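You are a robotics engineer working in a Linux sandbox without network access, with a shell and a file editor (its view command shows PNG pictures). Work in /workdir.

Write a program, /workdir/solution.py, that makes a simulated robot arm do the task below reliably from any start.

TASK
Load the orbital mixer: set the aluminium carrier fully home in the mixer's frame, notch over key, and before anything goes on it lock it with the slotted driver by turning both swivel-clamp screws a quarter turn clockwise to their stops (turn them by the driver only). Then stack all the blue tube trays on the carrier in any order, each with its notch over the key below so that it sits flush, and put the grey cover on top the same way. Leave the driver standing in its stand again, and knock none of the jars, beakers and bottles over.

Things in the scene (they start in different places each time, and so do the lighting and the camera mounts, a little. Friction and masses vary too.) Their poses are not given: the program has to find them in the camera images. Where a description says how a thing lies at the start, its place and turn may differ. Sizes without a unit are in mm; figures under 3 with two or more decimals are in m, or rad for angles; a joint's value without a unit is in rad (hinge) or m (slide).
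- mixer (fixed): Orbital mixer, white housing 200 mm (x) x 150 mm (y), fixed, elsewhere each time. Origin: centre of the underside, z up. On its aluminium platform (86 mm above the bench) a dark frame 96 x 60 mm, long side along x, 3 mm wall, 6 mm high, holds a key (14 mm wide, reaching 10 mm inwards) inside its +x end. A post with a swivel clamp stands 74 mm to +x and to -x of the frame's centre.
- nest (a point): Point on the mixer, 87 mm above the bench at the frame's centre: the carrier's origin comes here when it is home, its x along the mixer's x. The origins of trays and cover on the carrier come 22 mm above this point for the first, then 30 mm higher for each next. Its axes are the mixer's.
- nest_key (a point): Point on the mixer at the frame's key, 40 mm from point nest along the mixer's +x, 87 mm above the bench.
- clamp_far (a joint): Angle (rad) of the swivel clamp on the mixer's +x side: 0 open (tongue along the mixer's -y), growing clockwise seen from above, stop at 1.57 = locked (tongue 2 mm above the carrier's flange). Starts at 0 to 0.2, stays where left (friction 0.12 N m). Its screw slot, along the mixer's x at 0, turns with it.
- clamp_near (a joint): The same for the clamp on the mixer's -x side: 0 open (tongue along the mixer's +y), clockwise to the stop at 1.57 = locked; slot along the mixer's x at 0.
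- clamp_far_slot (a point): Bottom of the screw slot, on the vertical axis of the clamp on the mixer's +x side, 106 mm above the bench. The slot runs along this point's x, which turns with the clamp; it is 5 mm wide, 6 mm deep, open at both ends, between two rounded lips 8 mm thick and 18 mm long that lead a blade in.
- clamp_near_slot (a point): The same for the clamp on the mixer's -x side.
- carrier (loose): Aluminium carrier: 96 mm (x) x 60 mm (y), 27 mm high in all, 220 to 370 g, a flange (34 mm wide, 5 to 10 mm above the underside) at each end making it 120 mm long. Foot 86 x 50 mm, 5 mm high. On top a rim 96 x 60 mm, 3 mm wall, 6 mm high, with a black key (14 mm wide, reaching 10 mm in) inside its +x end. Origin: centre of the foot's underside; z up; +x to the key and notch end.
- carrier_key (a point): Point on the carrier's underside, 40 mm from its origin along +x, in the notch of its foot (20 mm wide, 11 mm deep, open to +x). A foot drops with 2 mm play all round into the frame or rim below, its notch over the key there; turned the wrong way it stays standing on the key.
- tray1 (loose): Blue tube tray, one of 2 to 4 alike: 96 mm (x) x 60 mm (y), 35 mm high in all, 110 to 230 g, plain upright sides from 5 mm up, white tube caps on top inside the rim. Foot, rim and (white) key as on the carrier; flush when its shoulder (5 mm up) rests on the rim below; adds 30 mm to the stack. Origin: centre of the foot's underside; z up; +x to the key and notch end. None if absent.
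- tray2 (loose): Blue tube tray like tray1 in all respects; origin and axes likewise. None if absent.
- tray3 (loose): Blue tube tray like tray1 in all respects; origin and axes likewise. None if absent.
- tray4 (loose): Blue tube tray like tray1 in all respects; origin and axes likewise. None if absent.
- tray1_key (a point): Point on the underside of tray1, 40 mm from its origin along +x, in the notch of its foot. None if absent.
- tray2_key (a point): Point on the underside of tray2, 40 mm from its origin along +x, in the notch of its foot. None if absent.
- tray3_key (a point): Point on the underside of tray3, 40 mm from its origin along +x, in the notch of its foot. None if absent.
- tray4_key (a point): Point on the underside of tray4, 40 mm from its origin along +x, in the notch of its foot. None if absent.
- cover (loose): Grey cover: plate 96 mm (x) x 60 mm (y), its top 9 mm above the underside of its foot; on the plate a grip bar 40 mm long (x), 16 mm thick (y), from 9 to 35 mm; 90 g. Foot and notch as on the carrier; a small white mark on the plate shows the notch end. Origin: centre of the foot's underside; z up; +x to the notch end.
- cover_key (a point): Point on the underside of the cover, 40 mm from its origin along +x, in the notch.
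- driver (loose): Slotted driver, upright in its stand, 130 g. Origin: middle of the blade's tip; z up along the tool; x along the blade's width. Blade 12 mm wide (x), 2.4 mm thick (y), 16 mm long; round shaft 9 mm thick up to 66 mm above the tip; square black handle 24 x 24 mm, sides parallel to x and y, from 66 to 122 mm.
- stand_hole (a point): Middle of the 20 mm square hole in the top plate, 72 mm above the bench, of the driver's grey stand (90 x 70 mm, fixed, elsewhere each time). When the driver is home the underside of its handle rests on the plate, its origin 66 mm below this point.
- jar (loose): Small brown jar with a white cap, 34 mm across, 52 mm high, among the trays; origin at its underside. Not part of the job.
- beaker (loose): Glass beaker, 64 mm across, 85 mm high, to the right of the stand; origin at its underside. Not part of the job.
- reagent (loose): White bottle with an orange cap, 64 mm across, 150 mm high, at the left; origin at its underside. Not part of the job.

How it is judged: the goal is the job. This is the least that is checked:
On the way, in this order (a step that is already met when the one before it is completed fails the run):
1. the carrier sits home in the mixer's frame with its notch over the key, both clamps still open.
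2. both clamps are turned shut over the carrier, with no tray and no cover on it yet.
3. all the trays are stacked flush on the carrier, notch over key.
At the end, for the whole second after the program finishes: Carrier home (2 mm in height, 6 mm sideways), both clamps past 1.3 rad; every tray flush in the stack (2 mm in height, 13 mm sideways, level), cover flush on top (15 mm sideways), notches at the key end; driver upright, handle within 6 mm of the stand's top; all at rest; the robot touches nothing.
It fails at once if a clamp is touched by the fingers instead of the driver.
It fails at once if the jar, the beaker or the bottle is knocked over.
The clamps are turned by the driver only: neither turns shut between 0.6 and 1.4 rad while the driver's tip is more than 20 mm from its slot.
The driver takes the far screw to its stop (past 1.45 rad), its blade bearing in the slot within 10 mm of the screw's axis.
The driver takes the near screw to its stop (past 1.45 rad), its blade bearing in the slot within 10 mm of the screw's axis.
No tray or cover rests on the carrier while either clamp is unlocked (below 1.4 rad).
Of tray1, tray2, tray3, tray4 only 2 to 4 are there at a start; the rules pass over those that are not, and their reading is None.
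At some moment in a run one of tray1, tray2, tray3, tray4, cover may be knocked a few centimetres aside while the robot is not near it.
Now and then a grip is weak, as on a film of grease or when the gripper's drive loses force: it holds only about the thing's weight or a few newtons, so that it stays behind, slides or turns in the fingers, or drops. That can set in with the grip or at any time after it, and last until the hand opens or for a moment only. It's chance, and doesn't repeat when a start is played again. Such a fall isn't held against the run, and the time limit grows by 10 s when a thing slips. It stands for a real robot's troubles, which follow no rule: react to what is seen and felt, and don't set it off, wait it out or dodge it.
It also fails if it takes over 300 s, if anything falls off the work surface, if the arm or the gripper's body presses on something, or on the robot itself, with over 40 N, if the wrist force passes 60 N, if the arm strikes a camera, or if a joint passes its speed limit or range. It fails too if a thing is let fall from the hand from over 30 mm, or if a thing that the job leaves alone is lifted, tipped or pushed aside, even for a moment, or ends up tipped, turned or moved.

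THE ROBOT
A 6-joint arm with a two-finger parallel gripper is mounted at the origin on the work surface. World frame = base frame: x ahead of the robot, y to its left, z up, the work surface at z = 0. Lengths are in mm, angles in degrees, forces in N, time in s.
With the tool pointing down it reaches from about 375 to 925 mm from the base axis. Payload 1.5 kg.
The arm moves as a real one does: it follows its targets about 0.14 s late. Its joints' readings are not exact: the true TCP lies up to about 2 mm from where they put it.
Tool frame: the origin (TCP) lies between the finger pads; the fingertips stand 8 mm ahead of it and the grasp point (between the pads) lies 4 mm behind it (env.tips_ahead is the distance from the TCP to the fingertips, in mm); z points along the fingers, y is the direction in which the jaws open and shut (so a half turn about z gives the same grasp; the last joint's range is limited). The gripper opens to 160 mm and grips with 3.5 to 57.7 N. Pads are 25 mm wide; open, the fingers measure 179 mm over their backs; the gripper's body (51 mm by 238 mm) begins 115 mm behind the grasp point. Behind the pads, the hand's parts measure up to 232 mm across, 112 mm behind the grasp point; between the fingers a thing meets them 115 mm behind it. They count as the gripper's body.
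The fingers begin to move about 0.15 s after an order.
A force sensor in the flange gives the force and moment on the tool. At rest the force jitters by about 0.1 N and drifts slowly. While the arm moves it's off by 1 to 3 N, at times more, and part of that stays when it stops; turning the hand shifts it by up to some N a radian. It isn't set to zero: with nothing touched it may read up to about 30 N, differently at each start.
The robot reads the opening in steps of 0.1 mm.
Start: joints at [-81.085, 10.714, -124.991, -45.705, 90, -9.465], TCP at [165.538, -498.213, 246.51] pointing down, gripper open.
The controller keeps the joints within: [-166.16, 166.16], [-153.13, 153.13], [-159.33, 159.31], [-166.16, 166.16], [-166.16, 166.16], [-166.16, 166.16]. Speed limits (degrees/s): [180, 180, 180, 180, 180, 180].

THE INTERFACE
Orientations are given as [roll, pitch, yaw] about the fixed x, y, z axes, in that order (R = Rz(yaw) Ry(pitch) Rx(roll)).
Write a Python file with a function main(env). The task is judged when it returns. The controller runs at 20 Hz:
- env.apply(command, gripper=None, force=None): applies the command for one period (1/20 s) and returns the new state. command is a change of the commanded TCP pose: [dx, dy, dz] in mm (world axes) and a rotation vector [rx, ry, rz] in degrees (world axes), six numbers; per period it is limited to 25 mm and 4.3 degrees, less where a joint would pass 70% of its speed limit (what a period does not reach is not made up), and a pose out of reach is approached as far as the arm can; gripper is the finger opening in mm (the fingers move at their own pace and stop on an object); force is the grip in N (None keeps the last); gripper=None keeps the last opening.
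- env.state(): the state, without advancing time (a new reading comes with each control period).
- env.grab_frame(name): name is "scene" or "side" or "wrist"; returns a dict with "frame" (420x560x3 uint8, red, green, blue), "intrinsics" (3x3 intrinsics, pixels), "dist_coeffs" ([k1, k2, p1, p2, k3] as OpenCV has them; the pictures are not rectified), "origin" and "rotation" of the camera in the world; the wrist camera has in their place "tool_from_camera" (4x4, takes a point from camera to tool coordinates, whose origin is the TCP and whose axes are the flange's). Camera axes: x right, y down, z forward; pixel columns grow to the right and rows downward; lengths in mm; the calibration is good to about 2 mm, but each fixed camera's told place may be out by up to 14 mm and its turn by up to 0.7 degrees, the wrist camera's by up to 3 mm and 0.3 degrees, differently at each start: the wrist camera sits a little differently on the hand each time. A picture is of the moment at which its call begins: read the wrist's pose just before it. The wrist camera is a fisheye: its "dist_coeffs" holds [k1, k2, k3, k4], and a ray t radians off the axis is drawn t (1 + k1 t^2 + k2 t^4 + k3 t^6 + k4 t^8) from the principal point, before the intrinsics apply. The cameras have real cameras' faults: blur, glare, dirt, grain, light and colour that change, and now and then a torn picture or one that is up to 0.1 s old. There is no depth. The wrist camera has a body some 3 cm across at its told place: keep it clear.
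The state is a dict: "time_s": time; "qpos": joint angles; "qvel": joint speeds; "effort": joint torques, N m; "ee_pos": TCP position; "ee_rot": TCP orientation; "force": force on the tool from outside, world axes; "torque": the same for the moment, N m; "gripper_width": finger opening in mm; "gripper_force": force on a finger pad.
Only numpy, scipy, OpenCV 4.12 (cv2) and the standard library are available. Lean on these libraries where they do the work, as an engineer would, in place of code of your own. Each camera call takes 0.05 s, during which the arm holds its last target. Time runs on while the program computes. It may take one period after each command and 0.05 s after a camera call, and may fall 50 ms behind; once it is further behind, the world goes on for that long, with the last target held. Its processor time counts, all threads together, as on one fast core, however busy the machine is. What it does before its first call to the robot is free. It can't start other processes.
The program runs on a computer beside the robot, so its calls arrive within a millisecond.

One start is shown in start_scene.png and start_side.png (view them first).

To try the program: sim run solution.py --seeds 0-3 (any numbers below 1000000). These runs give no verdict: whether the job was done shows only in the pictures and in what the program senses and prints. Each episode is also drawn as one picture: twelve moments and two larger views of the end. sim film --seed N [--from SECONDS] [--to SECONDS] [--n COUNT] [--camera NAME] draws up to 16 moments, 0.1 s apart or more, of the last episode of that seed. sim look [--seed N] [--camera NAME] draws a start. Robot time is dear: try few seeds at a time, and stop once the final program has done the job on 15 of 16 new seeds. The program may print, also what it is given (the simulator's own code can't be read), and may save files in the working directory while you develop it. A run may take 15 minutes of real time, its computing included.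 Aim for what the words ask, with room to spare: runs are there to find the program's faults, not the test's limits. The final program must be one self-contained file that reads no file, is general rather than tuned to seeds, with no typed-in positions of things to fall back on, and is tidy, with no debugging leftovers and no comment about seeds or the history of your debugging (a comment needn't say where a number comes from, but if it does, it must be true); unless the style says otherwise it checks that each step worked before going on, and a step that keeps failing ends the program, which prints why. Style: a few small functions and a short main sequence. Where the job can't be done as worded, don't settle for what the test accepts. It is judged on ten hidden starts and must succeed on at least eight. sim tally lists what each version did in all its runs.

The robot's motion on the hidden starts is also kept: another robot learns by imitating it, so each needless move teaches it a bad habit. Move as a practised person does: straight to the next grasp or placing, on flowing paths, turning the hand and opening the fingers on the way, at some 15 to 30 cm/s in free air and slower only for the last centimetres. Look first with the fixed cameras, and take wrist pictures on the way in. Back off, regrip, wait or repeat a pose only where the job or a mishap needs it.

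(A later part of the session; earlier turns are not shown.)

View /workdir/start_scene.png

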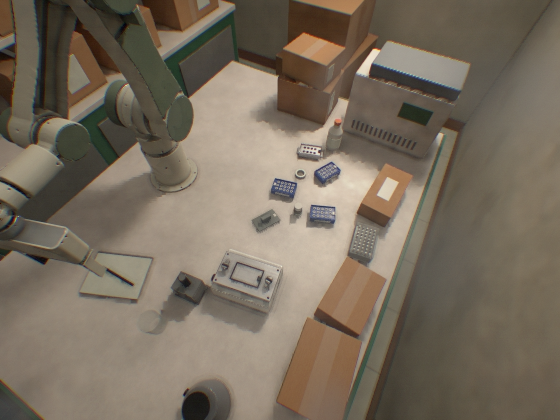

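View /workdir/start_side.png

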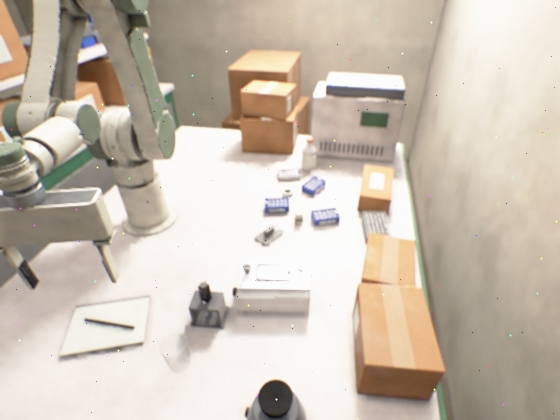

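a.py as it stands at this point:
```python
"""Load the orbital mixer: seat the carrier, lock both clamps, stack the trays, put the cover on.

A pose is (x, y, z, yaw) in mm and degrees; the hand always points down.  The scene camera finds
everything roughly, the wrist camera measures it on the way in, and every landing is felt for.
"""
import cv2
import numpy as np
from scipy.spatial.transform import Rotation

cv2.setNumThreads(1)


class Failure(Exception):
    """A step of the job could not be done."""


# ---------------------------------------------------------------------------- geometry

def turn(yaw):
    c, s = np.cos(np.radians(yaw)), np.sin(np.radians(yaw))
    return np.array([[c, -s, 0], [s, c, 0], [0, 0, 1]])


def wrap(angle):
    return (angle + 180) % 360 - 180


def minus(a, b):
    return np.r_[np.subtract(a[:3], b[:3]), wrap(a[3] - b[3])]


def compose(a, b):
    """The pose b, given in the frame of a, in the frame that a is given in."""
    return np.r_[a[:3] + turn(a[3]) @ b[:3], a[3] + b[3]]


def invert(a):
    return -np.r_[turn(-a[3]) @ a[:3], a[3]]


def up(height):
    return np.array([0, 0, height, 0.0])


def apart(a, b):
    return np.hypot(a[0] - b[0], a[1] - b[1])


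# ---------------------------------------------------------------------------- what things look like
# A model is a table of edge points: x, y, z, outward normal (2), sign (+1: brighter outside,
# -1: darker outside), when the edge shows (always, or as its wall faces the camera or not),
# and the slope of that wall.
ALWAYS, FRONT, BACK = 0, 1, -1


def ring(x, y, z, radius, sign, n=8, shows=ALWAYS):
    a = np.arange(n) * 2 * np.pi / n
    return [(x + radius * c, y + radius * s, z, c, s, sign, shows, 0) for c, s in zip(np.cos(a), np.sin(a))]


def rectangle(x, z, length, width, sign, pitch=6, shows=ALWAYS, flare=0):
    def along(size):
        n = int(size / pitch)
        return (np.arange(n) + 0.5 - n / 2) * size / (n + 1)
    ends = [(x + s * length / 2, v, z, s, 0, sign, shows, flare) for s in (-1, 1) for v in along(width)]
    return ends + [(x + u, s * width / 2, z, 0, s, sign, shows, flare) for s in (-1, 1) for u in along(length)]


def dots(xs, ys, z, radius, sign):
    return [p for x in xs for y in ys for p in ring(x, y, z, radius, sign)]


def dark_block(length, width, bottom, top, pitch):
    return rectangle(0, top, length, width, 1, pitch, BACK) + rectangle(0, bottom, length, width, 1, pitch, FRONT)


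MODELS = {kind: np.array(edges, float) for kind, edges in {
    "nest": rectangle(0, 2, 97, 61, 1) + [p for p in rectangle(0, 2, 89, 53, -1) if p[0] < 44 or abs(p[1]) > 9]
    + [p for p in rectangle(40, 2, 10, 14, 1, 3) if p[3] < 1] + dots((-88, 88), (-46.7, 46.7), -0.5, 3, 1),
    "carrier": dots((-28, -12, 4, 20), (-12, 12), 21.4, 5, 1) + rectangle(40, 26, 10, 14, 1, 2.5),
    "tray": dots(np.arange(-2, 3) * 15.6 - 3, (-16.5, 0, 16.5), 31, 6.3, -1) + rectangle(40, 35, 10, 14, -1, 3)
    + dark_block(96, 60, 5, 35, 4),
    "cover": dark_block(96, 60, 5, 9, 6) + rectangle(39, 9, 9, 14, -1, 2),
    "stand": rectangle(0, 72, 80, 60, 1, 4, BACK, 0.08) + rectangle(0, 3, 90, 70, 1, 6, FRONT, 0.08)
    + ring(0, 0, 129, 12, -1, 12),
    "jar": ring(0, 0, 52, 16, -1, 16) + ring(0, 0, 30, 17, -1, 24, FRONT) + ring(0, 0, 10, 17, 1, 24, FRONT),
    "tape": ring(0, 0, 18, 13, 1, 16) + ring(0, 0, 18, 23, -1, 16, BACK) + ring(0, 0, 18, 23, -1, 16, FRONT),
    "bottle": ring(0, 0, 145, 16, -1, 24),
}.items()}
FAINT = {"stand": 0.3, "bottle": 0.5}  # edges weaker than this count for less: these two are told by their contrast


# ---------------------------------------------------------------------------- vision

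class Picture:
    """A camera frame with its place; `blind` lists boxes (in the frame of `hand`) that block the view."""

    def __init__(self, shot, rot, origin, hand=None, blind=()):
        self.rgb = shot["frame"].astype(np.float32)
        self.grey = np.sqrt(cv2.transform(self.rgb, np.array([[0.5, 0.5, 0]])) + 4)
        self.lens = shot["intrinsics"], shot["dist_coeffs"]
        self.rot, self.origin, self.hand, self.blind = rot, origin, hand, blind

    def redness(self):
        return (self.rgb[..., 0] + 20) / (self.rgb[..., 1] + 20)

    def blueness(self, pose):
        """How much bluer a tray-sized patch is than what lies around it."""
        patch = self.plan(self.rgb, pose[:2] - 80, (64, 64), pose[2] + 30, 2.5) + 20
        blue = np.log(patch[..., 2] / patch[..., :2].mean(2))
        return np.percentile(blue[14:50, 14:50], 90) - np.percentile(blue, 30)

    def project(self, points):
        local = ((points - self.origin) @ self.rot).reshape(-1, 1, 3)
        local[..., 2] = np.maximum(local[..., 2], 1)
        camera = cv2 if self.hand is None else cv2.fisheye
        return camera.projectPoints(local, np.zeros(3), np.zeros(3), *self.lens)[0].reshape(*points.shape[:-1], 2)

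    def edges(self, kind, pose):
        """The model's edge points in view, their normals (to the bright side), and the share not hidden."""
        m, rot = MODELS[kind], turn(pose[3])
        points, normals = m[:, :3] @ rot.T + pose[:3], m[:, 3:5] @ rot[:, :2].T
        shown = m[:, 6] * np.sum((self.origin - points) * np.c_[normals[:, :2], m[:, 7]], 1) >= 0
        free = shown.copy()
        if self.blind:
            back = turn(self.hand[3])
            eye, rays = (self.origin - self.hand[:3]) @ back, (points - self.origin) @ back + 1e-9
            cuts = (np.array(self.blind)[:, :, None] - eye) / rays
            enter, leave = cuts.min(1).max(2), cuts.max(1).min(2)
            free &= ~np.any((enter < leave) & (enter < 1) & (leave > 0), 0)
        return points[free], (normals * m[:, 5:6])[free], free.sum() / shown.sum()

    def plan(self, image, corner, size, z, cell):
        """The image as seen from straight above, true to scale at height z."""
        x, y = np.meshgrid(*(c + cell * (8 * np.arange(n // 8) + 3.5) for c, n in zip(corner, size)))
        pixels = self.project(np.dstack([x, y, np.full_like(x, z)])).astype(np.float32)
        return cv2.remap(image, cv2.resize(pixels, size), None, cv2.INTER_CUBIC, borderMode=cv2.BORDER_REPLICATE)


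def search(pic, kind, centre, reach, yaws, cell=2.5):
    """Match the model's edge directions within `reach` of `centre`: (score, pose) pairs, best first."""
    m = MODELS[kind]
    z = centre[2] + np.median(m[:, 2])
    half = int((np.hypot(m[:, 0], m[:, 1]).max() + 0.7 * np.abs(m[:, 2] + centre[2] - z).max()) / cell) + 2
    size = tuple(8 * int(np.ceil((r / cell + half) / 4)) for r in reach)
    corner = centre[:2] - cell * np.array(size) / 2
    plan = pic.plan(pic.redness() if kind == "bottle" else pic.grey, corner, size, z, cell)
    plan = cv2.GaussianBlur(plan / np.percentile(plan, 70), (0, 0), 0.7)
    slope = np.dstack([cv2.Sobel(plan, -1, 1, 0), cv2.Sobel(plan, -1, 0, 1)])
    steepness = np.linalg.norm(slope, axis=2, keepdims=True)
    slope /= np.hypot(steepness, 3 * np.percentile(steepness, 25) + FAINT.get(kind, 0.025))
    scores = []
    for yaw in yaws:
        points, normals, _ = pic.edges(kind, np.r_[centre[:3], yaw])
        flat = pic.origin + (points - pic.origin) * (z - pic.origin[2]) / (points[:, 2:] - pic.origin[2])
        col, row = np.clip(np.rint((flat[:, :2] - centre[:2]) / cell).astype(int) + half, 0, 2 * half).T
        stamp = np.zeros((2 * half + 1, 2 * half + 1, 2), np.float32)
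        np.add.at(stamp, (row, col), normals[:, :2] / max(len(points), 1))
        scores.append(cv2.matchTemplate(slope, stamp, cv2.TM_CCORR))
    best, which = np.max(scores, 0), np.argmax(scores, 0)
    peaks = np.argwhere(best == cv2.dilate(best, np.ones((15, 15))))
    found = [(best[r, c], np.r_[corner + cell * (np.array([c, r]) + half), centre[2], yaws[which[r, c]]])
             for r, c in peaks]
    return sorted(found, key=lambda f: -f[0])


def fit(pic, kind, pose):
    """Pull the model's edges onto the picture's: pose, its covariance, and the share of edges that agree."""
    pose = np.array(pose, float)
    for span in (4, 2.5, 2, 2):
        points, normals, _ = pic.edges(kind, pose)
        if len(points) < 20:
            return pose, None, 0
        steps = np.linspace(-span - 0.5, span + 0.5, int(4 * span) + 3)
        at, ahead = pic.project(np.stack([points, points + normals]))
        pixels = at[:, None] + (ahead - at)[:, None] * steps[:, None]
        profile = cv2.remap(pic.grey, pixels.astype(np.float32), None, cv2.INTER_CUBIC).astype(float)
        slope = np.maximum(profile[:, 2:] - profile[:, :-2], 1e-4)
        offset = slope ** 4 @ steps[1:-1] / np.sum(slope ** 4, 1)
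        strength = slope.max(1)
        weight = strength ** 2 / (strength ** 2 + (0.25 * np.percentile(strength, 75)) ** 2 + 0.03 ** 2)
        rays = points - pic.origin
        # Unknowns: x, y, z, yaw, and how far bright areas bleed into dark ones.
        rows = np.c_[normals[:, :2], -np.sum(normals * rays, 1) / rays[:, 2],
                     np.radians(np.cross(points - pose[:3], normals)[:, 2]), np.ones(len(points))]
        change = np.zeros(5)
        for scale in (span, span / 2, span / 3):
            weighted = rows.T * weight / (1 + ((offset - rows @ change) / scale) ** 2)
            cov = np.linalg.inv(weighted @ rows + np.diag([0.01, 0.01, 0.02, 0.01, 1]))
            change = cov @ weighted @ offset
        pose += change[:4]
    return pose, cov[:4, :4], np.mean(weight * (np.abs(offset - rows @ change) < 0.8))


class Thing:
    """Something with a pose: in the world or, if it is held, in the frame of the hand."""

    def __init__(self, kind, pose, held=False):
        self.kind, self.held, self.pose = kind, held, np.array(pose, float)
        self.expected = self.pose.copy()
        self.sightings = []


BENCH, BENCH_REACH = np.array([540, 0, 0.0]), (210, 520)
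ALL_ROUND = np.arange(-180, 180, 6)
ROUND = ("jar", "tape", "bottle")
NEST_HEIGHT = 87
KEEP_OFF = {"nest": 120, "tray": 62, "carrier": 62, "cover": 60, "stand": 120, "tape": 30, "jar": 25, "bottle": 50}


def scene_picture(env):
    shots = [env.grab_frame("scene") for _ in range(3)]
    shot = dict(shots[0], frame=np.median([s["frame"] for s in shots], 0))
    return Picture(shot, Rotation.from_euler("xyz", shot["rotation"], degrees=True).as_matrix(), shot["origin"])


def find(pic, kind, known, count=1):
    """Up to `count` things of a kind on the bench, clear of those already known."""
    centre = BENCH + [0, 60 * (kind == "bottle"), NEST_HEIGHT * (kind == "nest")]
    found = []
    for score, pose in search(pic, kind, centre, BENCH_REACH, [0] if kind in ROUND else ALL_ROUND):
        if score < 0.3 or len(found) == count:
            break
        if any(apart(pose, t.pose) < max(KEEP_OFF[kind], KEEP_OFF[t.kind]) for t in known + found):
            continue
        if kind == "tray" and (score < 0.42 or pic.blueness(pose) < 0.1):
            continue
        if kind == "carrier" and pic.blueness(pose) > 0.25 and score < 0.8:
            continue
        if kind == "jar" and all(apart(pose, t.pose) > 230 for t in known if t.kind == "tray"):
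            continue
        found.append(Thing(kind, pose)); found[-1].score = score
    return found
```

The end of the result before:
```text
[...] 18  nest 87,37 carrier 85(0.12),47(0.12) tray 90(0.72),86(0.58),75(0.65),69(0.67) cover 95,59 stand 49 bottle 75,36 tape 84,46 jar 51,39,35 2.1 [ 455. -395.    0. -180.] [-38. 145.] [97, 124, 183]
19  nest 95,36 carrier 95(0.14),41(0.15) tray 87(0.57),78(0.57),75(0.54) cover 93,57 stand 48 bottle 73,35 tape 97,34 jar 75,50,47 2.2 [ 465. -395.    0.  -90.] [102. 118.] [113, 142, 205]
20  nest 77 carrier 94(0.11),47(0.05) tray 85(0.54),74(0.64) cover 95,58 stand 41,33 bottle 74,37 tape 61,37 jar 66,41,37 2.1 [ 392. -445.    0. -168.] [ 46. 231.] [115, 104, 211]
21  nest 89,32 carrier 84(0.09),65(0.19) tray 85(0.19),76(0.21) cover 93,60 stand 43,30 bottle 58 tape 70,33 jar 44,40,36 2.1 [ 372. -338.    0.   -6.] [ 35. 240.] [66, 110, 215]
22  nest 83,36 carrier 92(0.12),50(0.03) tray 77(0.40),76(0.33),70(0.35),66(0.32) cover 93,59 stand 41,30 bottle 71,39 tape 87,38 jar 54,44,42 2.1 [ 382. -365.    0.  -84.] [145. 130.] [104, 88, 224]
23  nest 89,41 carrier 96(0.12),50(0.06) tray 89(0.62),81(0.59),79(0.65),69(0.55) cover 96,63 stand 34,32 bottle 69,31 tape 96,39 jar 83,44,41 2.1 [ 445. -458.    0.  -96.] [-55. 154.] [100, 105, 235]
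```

```bash
cd /workdir; python3 - <<'E'
s=open('a.py').read()
s=s[:s.index('class Thing')]
open('a.py','w').write(s)
E
cat > b.py <<'E'
class Thing:
    """Something with a pose: in the world or, if it is held, in the frame of the hand."""

    def __init__(self, kind, pose, held=False, z_doubt=0.7):
        self.kind, self.held, self.pose = kind, held, np.array(pose, float)
        self.expected = self.pose.copy()
        self.doubt = np.array([100, 0.15 if held else 100, z_doubt, 100])
        self.sightings, self.misses, self.agreed = [], 0, 0

    def sight(self, pic, mount):
        """Measure the thing in a wrist picture; returns whether that worked."""
        if pic.edges(self.kind, self.pose)[2] < 0.45 or np.linalg.norm(pic.origin - self.pose[:3]) > 420:
            return False
        lost = self.misses > 1 or not self.sightings
        if self.held:
            reach, yaws = 12, self.expected[3] + np.array([-4, 0, 4])
        elif lost and self.kind != "nest" and self.doubt[2] < 1:
            reach, yaws = 60, ALL_ROUND
        else:
            reach, yaws = 35, np.add.outer([0, 180], self.pose[3] + np.array([-5, 0, 5])).ravel()
        score, pose = search(pic, self.kind, self.pose, (reach, reach), yaws)[0]
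        pose, cov, share = fit(pic, self.kind, pose)
        good = score > LEAST_SCORE[self.kind] and share > 0.4 and abs(pose[2] - self.pose[2]) < 25
        TRACE(self, score, share, pose, good)
        self.misses = 0 if good else self.misses + 1
        if good:
            if self.kind == "stand":  # it looks the same from both ends
                pose[3] = wrap(2 * pose[3]) / 2
            # How an error of the camera's mount (shift in mm, turn in degrees) moves this measurement.
            ray = pose[:3] + [0, 0, np.median(MODELS[self.kind][:, 2])] - pic.origin
            effect = np.zeros((4, 6))
            effect[:3, :3], effect[3, 3:] = pic.tool, pic.tool[2]
            effect[:3, 3:] = np.radians(np.cross(pic.tool.T, ray).T)
            spread = (np.linalg.norm(ray) / 200) ** 2 * (5 if self.kind == "stand" else 1)
            whiten = np.linalg.inv(np.linalg.cholesky(0.5 * cov + np.diag([0.1, 0.1, 0.2, 0.1]) ** 2)) / spread
            self.sightings.append((pose - effect @ mount, effect, whiten))
            del self.sightings[:-MEMORY.get(self.kind, 5) if not self.held else -3]
            recent = [raw + e @ mount for raw, e, _ in self.sightings[:-4:-1]]
            near = [[np.abs(minus(a, b)).max() < 3 for b in recent] for a in recent]
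            best = np.argmax(np.sum(near, 1))
            self.agreed = sum(near[best])
            if self.agreed > 1 or len(recent) == 1:
                self.pose = recent[best]
        return good


LEAST_SCORE = {"nest": 0.45, "carrier": 0.6, "tray": 0.55, "cover": 0.6, "stand": 0.3}
MEMORY = {"nest": 30, "carrier": 20}


def adjust(things, mount):
    """Robust least squares over all sightings for the things' poses; returns the wrist camera's mount error."""
    things = [t for t in things if t.sightings]
    size = 6 + 4 * len(things)
    info, pull = np.zeros((size, size)), np.zeros(size)
    info[:6, :6] = np.diag(1 / np.array([2, 2, 2, 0.3, 0.3, 0.5]) ** 2)
    pull[:6] = -info[:6, :6] @ mount
    rows, errors = [], []
    for i, thing in enumerate(things):
        own = slice(6 + 4 * i, 10 + 4 * i)
        info[own, own], pull[own] = np.diag(thing.doubt ** -2), minus(thing.expected, thing.pose) / thing.doubt ** 2
        for raw, effect, whiten in thing.sightings:
            rows.append(np.zeros((4, size)))
            rows[-1][:, :6], rows[-1][:, own] = -whiten @ effect, whiten
            errors.append(whiten @ minus(raw + effect @ mount, thing.pose))
    rows, errors, change = np.array(rows), np.array(errors), np.zeros(size)
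    for scale in (12, 6, 3, 3):
        weight = 1 / (1 + np.sum((errors - rows @ change) ** 2, 1) / scale ** 2) ** 2
        weighted = (rows * weight[:, None, None]).reshape(-1, size).T
        change = np.linalg.solve(info + weighted @ rows.reshape(-1, size), pull + weighted @ errors.ravel())
    for thing, step in zip(things, change[6:].reshape(-1, 4)):
        thing.pose = thing.pose + step
    return mount + change[:6]


BENCH, BENCH_REACH = np.array([540, 0, 0.0]), (210, 520)  # the part of the bench in front of the arm
ALL_ROUND = np.arange(-180, 180, 6)
ROUND = ("jar", "tape", "bottle")
NEST_HEIGHT = 87
KEEP_OFF = {"nest": 120, "tray": 62, "carrier": 62, "cover": 60, "stand": 120, "tape": 30, "jar": 25, "bottle": 50}


def scene_picture(env):
    shots = [env.grab_frame("scene") for _ in range(3)]
    shot = dict(shots[0], frame=np.median([s["frame"] for s in shots], 0))
    return Picture(shot, Rotation.from_euler("xyz", shot["rotation"], degrees=True).as_matrix(), shot["origin"])


def find(pic, kind, known, count=1):
    """Up to `count` things of a kind on the bench, clear of those already known."""
    centre = BENCH + [0, 60 * (kind == "bottle"), NEST_HEIGHT * (kind == "nest")]
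    found = []
    for score, pose in search(pic, kind, centre, BENCH_REACH, [0] if kind in ROUND else ALL_ROUND):
        if score < 0.25 or len(found) == count:
            break
        if any(apart(pose, t.pose) < max(KEEP_OFF[kind], KEEP_OFF[t.kind]) for t in known + found):
            continue
        if kind == "tray" and score + pic.blueness(pose) < 0.7:
            continue
        if kind == "jar" and all(apart(pose, t.pose) > 230 for t in known if t.kind == "tray"):
            continue
        found.append(Thing(kind, pose))
    return found


def survey(env):
    pic, things = scene_picture(env), []
    for kind in ("nest", "carrier", "tray", "cover", "stand", "bottle", "tape", "jar"):
        found = find(pic, kind, things, 4 if kind == "tray" else 1)
        if not found and kind not in ROUND:
            raise Failure(f"the scene camera shows no {kind}")
        things += found
    return things


# ---------------------------------------------------------------------------- the room things take up

SIZE = {"carrier": (120, 60, 27), "tray": (96, 60, 35), "cover": (96, 60, 35), "driver": (24, 24, 122)}
OUTLINES = {kind: np.array(edges)[:, :3] for kind, edges in {
    "nest": rectangle(0, 0, 204, 154, 0, 9) + rectangle(0, 5, 96, 60, 0, 9) + dots((-74, 74), (0,), 25, 12, 0),
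    "carrier": rectangle(0, 27, 96, 60, 0) + rectangle(0, 10, 120, 34, 0),
    "tray": rectangle(0, 35, 96, 60, 0),
    "cover": rectangle(0, 9, 96, 60, 0) + rectangle(0, 35, 40, 16, 0),
    "stand": rectangle(0, 72, 90, 70, 0, 9),
    "driver": rectangle(0, 124, 24, 24, 0),
    "jar": ring(0, 0, 52, 21, 0, 12), "tape": ring(0, 0, 22, 27, 0, 16),
    "bottle": ring(0, 0, 150, 19, 0, 12) + ring(0, 0, 125, 34, 0, 16),
}.items()}


def hand_boxes(opening, held=None):
    """Boxes (low corner, high corner) around the fingers, the gripper's body and what it holds."""
    gap = opening / 2
    boxes = [[(-13, gap, -8), (13, gap + 12, 119)], [(-13, -gap - 12, -8), (13, -gap, 119)],
             [(-25, -119, 116), (25, 119, 185)]]
    if held:
        length, width, height = SIZE[held.kind]
        half = np.abs(turn(held.pose[3])) @ [length / 2, width / 2, 0]
        boxes.append([held.pose[:3] - half, held.pose[:3] + half + [0, 0, height]])
    return boxes


def clearance(hands, boxes, things):
    """For each pose of the hand, the least gap between its boxes and the things."""
    hands, (low, high) = np.array(hands), np.array(boxes).transpose(1, 0, 2)[:, :, None, None]
    tops = np.vstack([OUTLINES[t.kind] @ turn(t.pose[3]).T + t.pose[:3] for t in things])
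    tops = tops[np.min(np.linalg.norm(tops[:, None, :2] - hands[::3, :2], axis=2), 1) < 190]
    local = (tops - hands[:, None, :3]) @ np.array([turn(yaw) for yaw in hands[:, 3]])
    gaps = np.maximum((low - local).max(3), (local - high)[..., :2].max(3))
    return gaps.min((0, 2), initial=100)


# ---------------------------------------------------------------------------- the arm

PERIOD = 0.05
START = np.array([165.538, -498.213, 246.51, -71.62])  # the arm's commanded start pose
CRUISE, TURN_RATE, CREEP = 260, 62, 15                 # mm/s, degrees/s, mm/s
RAMP = 0.45                                            # s to reach cruising speed
WRIST_RANGE, WRIST_OFFSET = 163, 86.3                  # last joint's usable range; its axis off the arm's plane


def wrist_yaw(pose):
    """The pose with its yaw unwrapped into the last joint's turn, and how much of the joint's range is left."""
    base = np.degrees(np.arctan2(pose[1], pose[0]) - np.arcsin(WRIST_OFFSET / np.hypot(pose[0], pose[1])))
    joint = wrap(pose[3] - base)
    return np.r_[pose[:3], base + joint], WRIST_RANGE - abs(joint)


class Stroke:
    """A smooth displacement.  The hand's path is the sum of strokes that overlap in time."""

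    def __init__(self, shift, start, speed=CRUISE, ramp=RAMP, rate=TURN_RATE):
        cruise = max(np.linalg.norm(shift[:3]) / speed, abs(shift[3]) / rate, 0.01)
        self.shift, self.start = shift, start
        self.ramp = min(ramp, max(np.sqrt(cruise * ramp), 0.2))
        self.length = max(cruise, self.ramp) + self.ramp

    def left(self, time):
        def area(t):  # under a raised-cosine step in speed
            u = np.clip(t / self.ramp, 0, 1)
            return self.ramp * (u - np.sin(np.pi * u) / np.pi) / 2 + np.maximum(t - self.ramp, 0)
        t, cruise = np.minimum(time - self.start, self.length), self.length - self.ramp
        return np.multiply.outer(1 - (area(t) - area(t - cruise)) / cruise, self.shift)


class Robot:
    def __init__(self, env):
        self.env, self.state = env, env.state()
        self.sent, self.goal, self.strokes = START.copy(), START.copy(), []
        self.clock, self.ticks = 0.0, 0
        self.opening, self.squeeze = 160, 20
        self.things, self.archive, self.held = [], [], None
        self.mount = np.zeros(6)

    @property
    def pose(self):
        return np.r_[self.state["ee_pos"], self.sent[3] + wrap(self.state["ee_rot"][2] - self.sent[3])]

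    def left(self):
        """What remains of the planned path."""
        return sum((s.left(self.clock) for s in self.strokes), np.zeros(4))

    def move(self, goal, delay=0, **pace):
        self.strokes.append(Stroke(goal - self.goal, self.clock + delay, **pace))
        self.goal = np.array(goal, float)

    def steer(self, goal):
        """Bend the path sideways so that it ends over `goal`."""
        goal = np.r_[goal[:2], self.goal[2], self.goal[3] + wrap(goal[3] - self.goal[3])]
        self.move(goal, speed=120, rate=30)

    def halt(self):
        self.goal, self.strokes = self.sent.copy(), []

    def travel(self, goal, others=None):
        """Up, across and down to `goal`, with the corners cut as far as the things around allow."""
        goal, start = wrist_yaw(goal)[0], self.goal.copy()
        others = self.things if others is None else others
        boxes = hand_boxes(max(self.opening, self.state["gripper_width"]), self.held)
        across = Stroke((goal - start) * [1, 1, 0, 1], 0)
        times = np.linspace(0, across.length, 30)
        path = goal - across.left(times)
        off_start, off_goal = (np.abs(path - end)[:, [0, 1, 3]].max(1) > 2.5 for end in (start, goal))

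        def clear(heights, part):
            hands = np.c_[path[:, :2], np.zeros(len(path)) + heights, path[:, 3]][part]
            return not part.any() or clearance(hands, boxes, others).min() > 12

        top = max(start[2] + 30 * bool(self.held), goal[2])
        while not clear(top, off_start & off_goal):
            top += 8
        rise, sink = Stroke(up(top - start[2]), 0), Stroke(up(goal[2] - top), 0)
        wait = next(d for d in np.arange(0.3 * bool(self.held), rise.length + 0.4, 0.1)
                    if clear(top - rise.left(times + d)[:, 2], off_start & off_goal))
        early = next(d for d in np.r_[np.arange(min(sink.length - 0.1, across.length), 0, -0.1), 0]
                     if clear(np.minimum(top - rise.left(times + wait)[:, 2],
                                         goal[2] - sink.left(times - across.length + d)[:, 2]), off_start & off_goal))
        self.move(start + rise.shift)
        self.move(self.goal + across.shift, wait)
        self.move(goal, wait + across.length - early)

    def tick(self, *watched):
        """One control period.  While things are watched, every third is followed by a wrist picture."""
        self.ticks += 1
        self.clock += PERIOD * (1.5 if watched and self.ticks % 3 != 1 else 1)
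        step = self.goal - self.left() - self.sent
        step /= max(1, np.linalg.norm(step[:3]) / 24, abs(step[3]) / 4.25)
        self.state = self.env.apply([*step[:3], 0, 0, step[3]], gripper=self.opening, force=self.squeeze)
        self.sent += step
        self.strokes = [s for s in self.strokes if s.start + s.length > self.clock]
        return bool(watched) and self.ticks % 3 == 2 and self.look(*watched)

    def look(self, *watched):
        """Take a wrist picture and update the watched things; returns whether any of them was seen."""
        self.state = self.env.state()
        shot, seen = self.env.grab_frame("wrist"), False
        for thing in watched:
            angles, place = ((180, 0, 0), np.zeros(3)) if thing.held else (self.state["ee_rot"], self.state["ee_pos"])
            tool, told = Rotation.from_euler("xyz", angles, degrees=True).as_matrix(), shot["tool_from_camera"]
            rot = tool @ Rotation.from_rotvec(self.mount[3:], degrees=True).as_matrix() @ told[:3, :3]
            boxes = np.array(hand_boxes(self.state["gripper_width"], None if thing.held else self.held))
            pic = Picture(shot, rot, place + tool @ (told[:3, 3] + self.mount[:3]), np.r_[place, angles[2]],
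                          list(boxes + [[-2, -1, 0], [2, 1, 0]]))
            pic.tool = tool
            seen |= thing.sight(pic, self.mount)
        if seen:
            self.archive += [t for t in watched if t not in self.archive]
            self.mount = adjust(self.archive, self.mount)
        return seen

    def finish(self, *watched):
        while self.strokes:
            self.tick(*watched)

    def push(self, depth, force=5):
        """Creep down by at most `depth`; stops on contact and returns whether there was any."""
        self.move(self.goal - up(depth), speed=CREEP, ramp=0.1)
        free = [self.state["force"][2]]
        for _ in range(int(depth / CREEP / PERIOD) + 8):
            self.tick()
            if self.state["force"][2] - np.median(free) > force:
                self.halt()
                self.goal[2] = self.pose[2]
                return True
            free.append(self.state["force"][2])
        return False

    def close(self, width, squeeze):
        """Close the fingers; returns whether they hold something of that width."""
        self.opening, self.squeeze = 0, squeeze
        for _ in range(20):
            before = self.state["gripper_width"]
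            self.tick()
            if self.state["gripper_width"] < width + 3 and abs(self.state["gripper_width"] - before) < 0.3:
                break
        return abs(self.state["gripper_width"] - width) < 3

    def open(self, opening, *watched):
        self.opening, self.held = opening, None
        for _ in range(20):
            self.tick(*watched)
            if self.state["gripper_width"] > opening - 6:
                break


# ---------------------------------------------------------------------------- carrier, trays and cover

HOVER, SPARE = 70, 16     # height of the last look above a grip; how much wider than a thing the fingers open
STEP = {"nest": 0, "carrier": 22, "tray": 30}  # from a thing's origin to that of the next one on it
# Ways to grip a thing: turn of the hand against it, height, width, shifts along the pads.
SIDE_SHIFTS = (0, -8, 8, -16, 16, -24, 24)
GRIPS = {"carrier": [(0, 17, 60, SIDE_SHIFTS)],
         "tray": [(0, 18, 60, SIDE_SHIFTS), (90, 22, 96, (0, -10, 10))],
         "cover": [(0, 21, 16, (0,)), (90, 21, 40, (0,))]}


def seat_on(below):
    return below.pose + up(STEP[below.kind])


def choose_grip(robot, thing, seat):
    """The hand's pose in the thing's frame, and the grip's width: clear of the neighbours, with little turning."""
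    others, options = [t for t in robot.things if t is not thing], []
    for angle, height, width, shifts in GRIPS[thing.kind]:
        grips = [compose(np.array([0, 0, height, angle + flip]), np.array([shift, 0, 0, 0]))
                 for flip in (0, 180) for shift in shifts]
        gaps = clearance([compose(thing.pose, g) for g in grips], hand_boxes(width + SPARE), others)
        for grip, gap in zip(grips, gaps):
            (pick, pick_room), (place, place_room) = (wrist_yaw(compose(p, grip)) for p in (thing.pose, seat))
            turning = abs(pick[3] - robot.goal[3]) + abs(place[3] - pick[3]) + 0.7 * abs(place[3])
            if min(pick_room, place_room) > 0:
                options.append((turning + 2 * angle + 3 * np.hypot(*grip[:2]) + 5 * max(0, 12 - gap) ** 2, grip, width, gap))
    if not options:
        raise Failure(f"the wrist cannot turn far enough to take the {thing.kind}")
    best = min(options, key=lambda o: o[0])
    LOG("grip", thing.kind, thing.pose, best)
    return best[1:3]


def pick(robot, thing, seat, also=()):
    """Go to a thing, measuring it on the way, and close the fingers on it."""
    planned, patience = None, 30
    while planned is None or thing.agreed < 2 or np.abs(robot.left()[[0, 1, 3]]).max() > 3:
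        if planned is None or np.abs(minus(thing.pose, planned)).max() > 15:
            planned, (grip, width) = thing.pose, choose_grip(robot, thing, seat)
            robot.opening = width + SPARE
            robot.travel(compose(thing.pose, grip) + up(HOVER))
        if robot.tick(thing, *also):
            robot.steer(compose(thing.pose, grip))
        patience -= not robot.strokes
        if patience < 0:
            return False
    robot.move(robot.goal - up(HOVER), speed=150)
    while robot.strokes:
        if robot.tick(thing) and robot.left()[2] < -30:
            robot.steer(compose(thing.pose, grip))
    robot.tick()
    LOG("at grip", minus(robot.pose, compose(thing.pose, grip)), thing.pose, robot.mount)
    gripped = robot.close(width, 22)
    robot.things.remove(thing)
    in_hand = compose(invert(robot.pose), thing.pose) * [1, 0, 1, 1]
    robot.held = Thing(thing.kind, in_hand, held=True, z_doubt=1.5)
    return gripped


def place(robot, below):
    """Carry the held thing over `below`, lower it until it sits, and let go."""
    held, width = robot.held, robot.state["gripper_width"]

    def goal():
        return compose(seat_on(below), invert(held.pose))

    robot.travel(goal() + up(8))
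    while np.abs(robot.left()).max() > 0.7:
        if robot.tick(held, below):
            robot.steer(goal())
        if robot.state["gripper_width"] < width - 4:
            raise Failure("dropped")
    LOG("above", minus(robot.pose, goal()), "held", held.pose, "below", below.pose, robot.mount)
    touched = robot.push(11)
    LOG("landed", touched, minus(robot.pose, goal()), robot.state["force"])
    placed = Thing(held.kind, compose(robot.pose, held.pose), z_doubt=3)
    robot.open(width + SPARE, placed)
    for _ in range(4):
        if placed.agreed < 2:
            robot.look(placed)
    robot.things.append(placed)
    LOG("placed", placed.agreed, compose(invert(seat_on(below)), placed.pose))
    return placed


def load(robot, thing, below, also=()):
    if not pick(robot, thing, seat_on(below), also):
        raise Failure("no grip")
    return place(robot, below)


# ---------------------------------------------------------------------------- the clamps

DRIVER_HOME, DRIVER_GRIP = 6, 86  # height of the blade's tip in the stand; of the grip above the tip
SLOT_DEPTH = 19                   # height of the slots' bottom above the nest


def take_driver(robot, stand, driver):
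    def grip():
        return np.r_[stand.pose[:2], DRIVER_HOME + DRIVER_GRIP, stand.pose[3]]

    robot.opening = 50
    robot.travel(grip() + up(55))
    while np.abs(robot.left()[[0, 1, 3]]).max() > 3 or stand.agreed < 2:
        if robot.tick(stand):
            robot.steer(grip())
    robot.move(robot.goal - up(55), speed=150)
    robot.finish()
    robot.tick()
    LOG("stand", stand.pose, robot.state["force"])
    robot.close(24, 40)
    LOG("driver", robot.state["gripper_width"], robot.state["force"])
    robot.things.remove(driver)
    robot.held = Thing("driver", up(-DRIVER_GRIP), held=True)
    return robot.pose


def turn_screw(robot, nest, side, carrier):
    slot = compose(nest.pose, np.array([74 * side, 0, SLOT_DEPTH + DRIVER_GRIP, -6]))
    robot.travel(slot + up(10))
    while np.abs(robot.left()).max() > 0.7:
        robot.tick(carrier)
    LOG("over slot", minus(robot.pose, slot), robot.state["force"])
    touched = robot.push(12)
    LOG("in slot", touched, minus(robot.pose, slot), robot.state["force"])
    robot.goal[2] += 1
    for _ in range(3):
        robot.tick()
    force, torque = robot.state["force"], robot.state["torque"][2]
    robot.move(robot.goal - [0, 0, 0, 88], ramp=0.3)
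    robot.move(robot.goal - [0, 0, 0, 18], delay=1.4, rate=14, ramp=0.2)
    while robot.strokes:
        robot.tick(*[carrier] * int(robot.left()[3] < -25))
        side_force = (robot.state["force"] - force)[:2]
        LOG("turn", minus(robot.pose, slot), robot.state["force"] - force, robot.state["torque"][2] - torque, robot.state["gripper_width"])
        if robot.state["torque"][2] - torque > 0.35:
            robot.halt()
    robot.move(robot.pose * [0, 0, 0, 1] + robot.goal * [1, 1, 1, 0] + [0, 0, 0, 8])
    robot.finish()


def return_driver(robot, home, driver):
    robot.travel(home + up(75))
    while np.abs(robot.left()[[0, 1, 3]]).max() > 1:
        robot.tick()
    robot.move(robot.goal - up(71), speed=110)
    while np.abs(robot.left()).max() > 0.7:
        robot.tick()
    touched = robot.push(7)
    LOG("driver home", touched, minus(robot.pose, home))
    robot.open(50)
    robot.things.append(driver)


def main(env):
    robot = Robot(env)
    robot.things = survey(env)
    nest, carrier, cover, stand = (next(t for t in robot.things if t.kind == k) for k in ("nest", "carrier", "cover", "stand"))
    trays = sorted((t for t in robot.things if t.kind == "tray"), key=lambda t: apart(t.pose, nest.pose))
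    driver = Thing("driver", stand.pose + up(DRIVER_HOME))
    robot.things.append(driver)
    LOG([(t.kind, t.pose) for t in robot.things])
    robot.opening = 76
    robot.move(compose(nest.pose, np.array([-60, 0, 85, 0])))
    while np.linalg.norm(robot.left()[:3]) > 60:
        robot.tick(stand, nest)
    driver.pose = stand.pose + up(DRIVER_HOME)
    top = load(robot, carrier, nest, also=[nest])
    home = take_driver(robot, stand, driver)
    for side in (1, -1):
        turn_screw(robot, nest, side, top)
    return_driver(robot, home, driver)
    for thing in trays + [cover]:
        top = load(robot, thing, top)
    robot.move(robot.goal + up(70))
    robot.finish()
E
cat > shim.py <<'E'


# ======== development harness
import pickle, time as _time, traceback
np.set_printoptions(precision=2, suppress=True, linewidth=220)
_rec = {'states': [], 'shots': [], 'trace': [], 'log': []}
_now = [0]
def LOG(*a):
    _rec['log'].append((_now[0], [x.copy() if isinstance(x, np.ndarray) else x for x in a]))
def TRACE(t, score, share, pose, good):
    _rec['trace'].append((_now[0], t.kind, t.held, score, share, pose.copy(), good))
class _Env:
    def __init__(s, e): s.e = e; s.tips_ahead = e.tips_ahead
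    def state(s): return s.e.state()
    def apply(s, c, gripper=None, force=None):
        st = s.e.apply(c, gripper=gripper, force=force); _now[0] = st['time_s']; _rec['states'].append((list(c), gripper, force, st)); return st
    def grab_frame(s, n):
        st = s.e.state(); f = s.e.grab_frame(n); _rec['shots'].append((n, st, f)); return f
_main = main
def main(env):
    try: _main(_Env(env))
    except Exception: print(traceback.format_exc())
    n = _time.time_ns(); print('END', _now[0], 'FILE', n)
    for nm, st, f in _rec['shots']:
        if nm == 'wrist':
            f['crop'] = f['frame'][90:290, 130:430].copy(); del f['frame']
    pickle.dump(_rec, open('d/r_%d.pkl' % n, 'wb'))
E
cat > run.sh <<'E'
#!/bin/bash
cd /workdir; cat a.py b.py shim.py > dev.py; sim run dev.py --seeds $1 > last.txt; cat last.txt
python3 - <<'X'
import re,os
t=open('last.txt').read()
for blk in re.split(r'(?=seed \d+: )',t):
    m=re.match(r'seed (\d+):.*?FILE (\d+)',blk,re.S)
    if m: os.rename('d/r_%s.pkl'%m[2],'d/r%s.pkl'%m[1])
X
E
cat > show.py <<'E'
import pickle,sys,numpy as np
np.set_printoptions(precision=2, suppress=True, linewidth=250)
r=pickle.load(open('d/r%s.pkl'%sys.argv[1],'rb')); mode=sys.argv[2] if len(sys.argv)>2 else 'l'
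t0,t1=(float(x) for x in sys.argv[3:5]) if len(sys.argv)>3 else (0,999)
ev=[]
f=lambda x:'%.2f'%x if isinstance(x,float) else str(x)
if 'l' in mode: ev+=[(t,' '.join(map(f,a))) for t,a in r['log'] if a[0]!='turn' or 'u' in mode]
if 't' in mode: ev+=[(x[0],'     see '+' '.join(map(f,x[1:]))) for x in r['trace']]
if 's' in mode: ev+=[(s['time_s'],'   st %s %.1f F%s T%s w%.1f gf%.1f'%(s['ee_pos'].round(1),s['ee_rot'][2],s['force'].round(1),s['torque'].round(2),s['gripper_width'],s['gripper_force'])) for c,g,fo,s in r['states']]
for t,x in sorted(ev,key=lambda e:e[0]):
    if t0<=t<=t1: print('%.2f'%t,x)
E
chmod +x run.sh; ./run.sh 1; python3 show.py 1 ltu
```

```text
seed 1: ran (14.01 s, 2.46 s of it while the program computed)
  peaks (forces smoothed over 0.04 s; joint_speed as a share of its limit): {'wrist_N': 5.0, 'joint_speed': 0.33}
  printed:
    Traceback (most recent call last):
      File "/workdir/dev.py", line 697, in main
        try: _main(_Env(env))
             ~~~~~^^^^^^^^^^^
      File "/workdir/dev.py", line 668, in main
        top = load(robot, carrier, nest, also=[nest])
      File "/workdir/dev.py", line 589, in load
        return place(robot, below)
      File "/workdir/dev.py", line 577, in place
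        robot.open(width + SPARE, placed)
        ~~~~~~~~~~^^^^^^^^^^^^^^^^^^^^^^^
      File "/workdir/dev.py", line 495, in open
        self.tick(*watched)
        ~~~~~~~~~^^^^^^^^^^
      File "/workdir/dev.py", line 445, in tick
        return bool(watched) and self.ticks % 3 == 2 and self.look(*watched)
                                                         ~~~~~~~~~^^^^^^^^^^
      File "/workdir/dev.py", line 462, in look
        self.mount = adjust(self.archive, self.mount)
                     ~~~~~~^^^^^^^^^^^^^^^^^^^^^^^^^^
      File "/workdir/dev.py", line 255, in adjust
        info[own, own], pull[own] = np.diag(thing.doubt ** -2), minus(thing.expected, thing.pose) / thing.doubt ** 2
                                            ~~~~~~~~~~~~^^~~~
    ValueError: Integers to negative integer powers are not allowed.
    
    END 12.6583 FILE 1799221952368044861
seed 1 drawn, picture: /workdir/pics/film_29_1.png
1 run
0.00 [('nest', array([ 577.5, -182.5,   87. ,   12. ])), ('carrier', array([427.5, 375. ,   0. , -30. ])), ('tray', array([420., 200.,   0., -72.])), ('tray', array([ 460.,  -25.,    0., -138.])), ('tray', array([587.5, 337.5,   0. ,   6. ])), ('cover', array([580., 210.,   0.,  90.])), ('stand', array([ 447.5, -362.5,    0. , -180. ])), ('bottle', array([505., 505.,   0.,   0.])), ('tape', array([672.5, 245. ,   0. ,   0. ])), ('jar', array([525. , 457.5,   0. ,   0. ])), ('driver', array([ 447.5, -362.5,    6. , -180. ]))]
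3.65      see stand False 0.68694514 0.74 [ 437.01 -356.37  -14.43 -181.03] True
3.91      see stand False 0.5982348 0.78 [ 436.55 -358.82  -20.     -0.87] True
3.91      see nest False 0.6398736 0.67 [ 568.94 -174.56   85.15   13.67] True
4.11      see stand False 0.6287378 0.79 [ 436.32 -359.01  -10.61   -1.24] True
4.11      see nest False 0.80016553 0.73 [ 568.81 -176.07   87.78   13.61] True
4.31      see stand False 0.6143556 0.76 [ 434.14 -363.62  -19.45   -0.9 ] True
4.31      see nest False 0.81766903 0.77 [ 569.97 -176.62   87.38   13.61] True
4.46 grip carrier [427.5 375.    0.  -30. ] (np.float64(174.67997474739664), array([ 0.,  0., 17.,  0.]), 60, np.float64(8.0))
4.51      see nest False 0.8319276 0.77 [ 570.51 -177.17   86.96   13.41] True
4.71      see nest False 0.8280989 0.74 [ 571.81 -178.37   86.57   13.23] True
4.91      see nest False 0.854972 0.74 [ 572.43 -178.61   85.97   13.05] True
5.11      see nest False 0.85838723 0.80 [ 571.86 -178.82   86.8    13.28] True
5.31      see nest False 0.8581932 0.75 [ 573.1  -178.24   86.64   13.16] True
5.51      see nest False 0.83534133 0.75 [ 572.77 -178.89   85.86   13.33] True
5.71      see nest False 0.8058507 0.75 [ 573.09 -178.95   85.77   13.16] True
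5.91      see nest False 0.76663995 0.70 [ 572.58 -179.39   86.03   13.25] True
6.11      see nest False 0.7065438 0.70 [ 566.75 -170.44   85.43   12.23] True
6.51      see carrier False 0.75540864 0.63 [422.04 378.29  -9.39 -31.67] True
6.71      see carrier False 0.82334197 0.70 [422.97 376.29  -8.27 -30.41] True
6.91      see carrier False 0.885985 0.74 [422.46 376.2  -12.02 -30.35] True
7.11      see carrier False 0.91382205 0.76 [424.03 374.17  -5.45 -30.04] True
7.31      see carrier False 0.9221627 0.67 [423.72 374.18  -6.07 -29.93] True
7.51      see carrier False 0.9445536 0.77 [424.21 374.07  -4.33 -30.22] True
7.71      see carrier False 0.8994236 0.74 [424.38 373.99  -2.82 -30.33] True
7.91      see carrier False 0.9002005 0.77 [424.69 373.98  -1.85 -30.38] True
8.01 at grip [-0.02  0.21  1.73  0.15] [424.91 373.66  -1.03 -30.28] [ 2.39 -0.28 -1.53 -0.07  0.15  0.46]
8.41      see carrier True 0.82313156 0.72 [ -0.24   1.66 -19.21  -0.23] True
8.61      see carrier True 0.8151051 0.72 [  0.04   0.09 -19.15  -0.28] True
8.81      see carrier True 0.82373106 0.70 [ -0.12   0.07 -19.64  -0.24] True
9.01      see carrier True 0.82542133 0.75 [ -0.2    0.06 -19.79  -0.19] True
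9.21      see carrier True 0.8004707 0.75 [ -0.56   0.   -20.69  -0.16] True
9.41      see carrier True 0.79817003 0.72 [ -0.4   -0.09 -20.43  -0.09] True
9.61      see carrier True 0.8403067 0.74 [ -0.19  -0.11 -19.91   0.21] True
9.81      see carrier True 0.8617147 0.75 [ -0.33  -0.13 -20.19   0.18] True
10.01      see carrier True 0.8626276 0.82 [  0.42   0.07 -18.27   0.29] True
10.01      see nest False 0.731097 0.71 [ 573.18 -181.59   87.87   13.13] True
10.21      see carrier True 0.8555776 0.81 [  0.39   0.11 -18.03  -0.04] True
10.21      see nest False 0.7325702 0.73 [ 573.12 -181.39   87.44   12.85] True
10.41      see carrier True 0.8914086 0.83 [  0.21   0.13 -18.14  -0.02] True
10.41      see nest False 0.7399396 0.77 [ 572.87 -180.49   88.19   12.82] True
10.61      see carrier True 0.87500477 0.82 [  0.09   0.09 -18.09  -0.12] True
10.61      see nest False 0.6996188 0.73 [ 581.85 -194.47   85.38   14.34] True
10.81      see carrier True 0.8975127 0.92 [  0.13   0.12 -17.97   0.12] True
10.81      see nest False 0.83492994 0.74 [ 572.44 -179.78   88.04   12.84] True
11.01      see carrier True 0.89831626 0.89 [  0.09   0.14 -18.17   0.26] True
11.01      see nest False 0.8474647 0.72 [ 572.68 -179.79   86.81   12.6 ] True
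11.21      see carrier True 0.9038992 0.89 [ -0.38  -0.03 -19.14  -0.07] True
11.41      see carrier True 0.89138716 0.86 [ -0.18   0.05 -18.61   0.13] True
11.51 above [-1.7   1.24 11.63  0.01] held [ -0.17   0.04 -18.62   0.11] below [ 572.56 -179.73   87.91   13.09] [ 2.14  1.43 -1.33 -0.    0.16  0.51]
12.61 landed False [ 0.99 -0.37 -1.7   0.01] [1.61 0.87 0.73]
12.66      see carrier False 0.9196805 0.87 [ 573.83 -180.04   86.93   12.84] True
```

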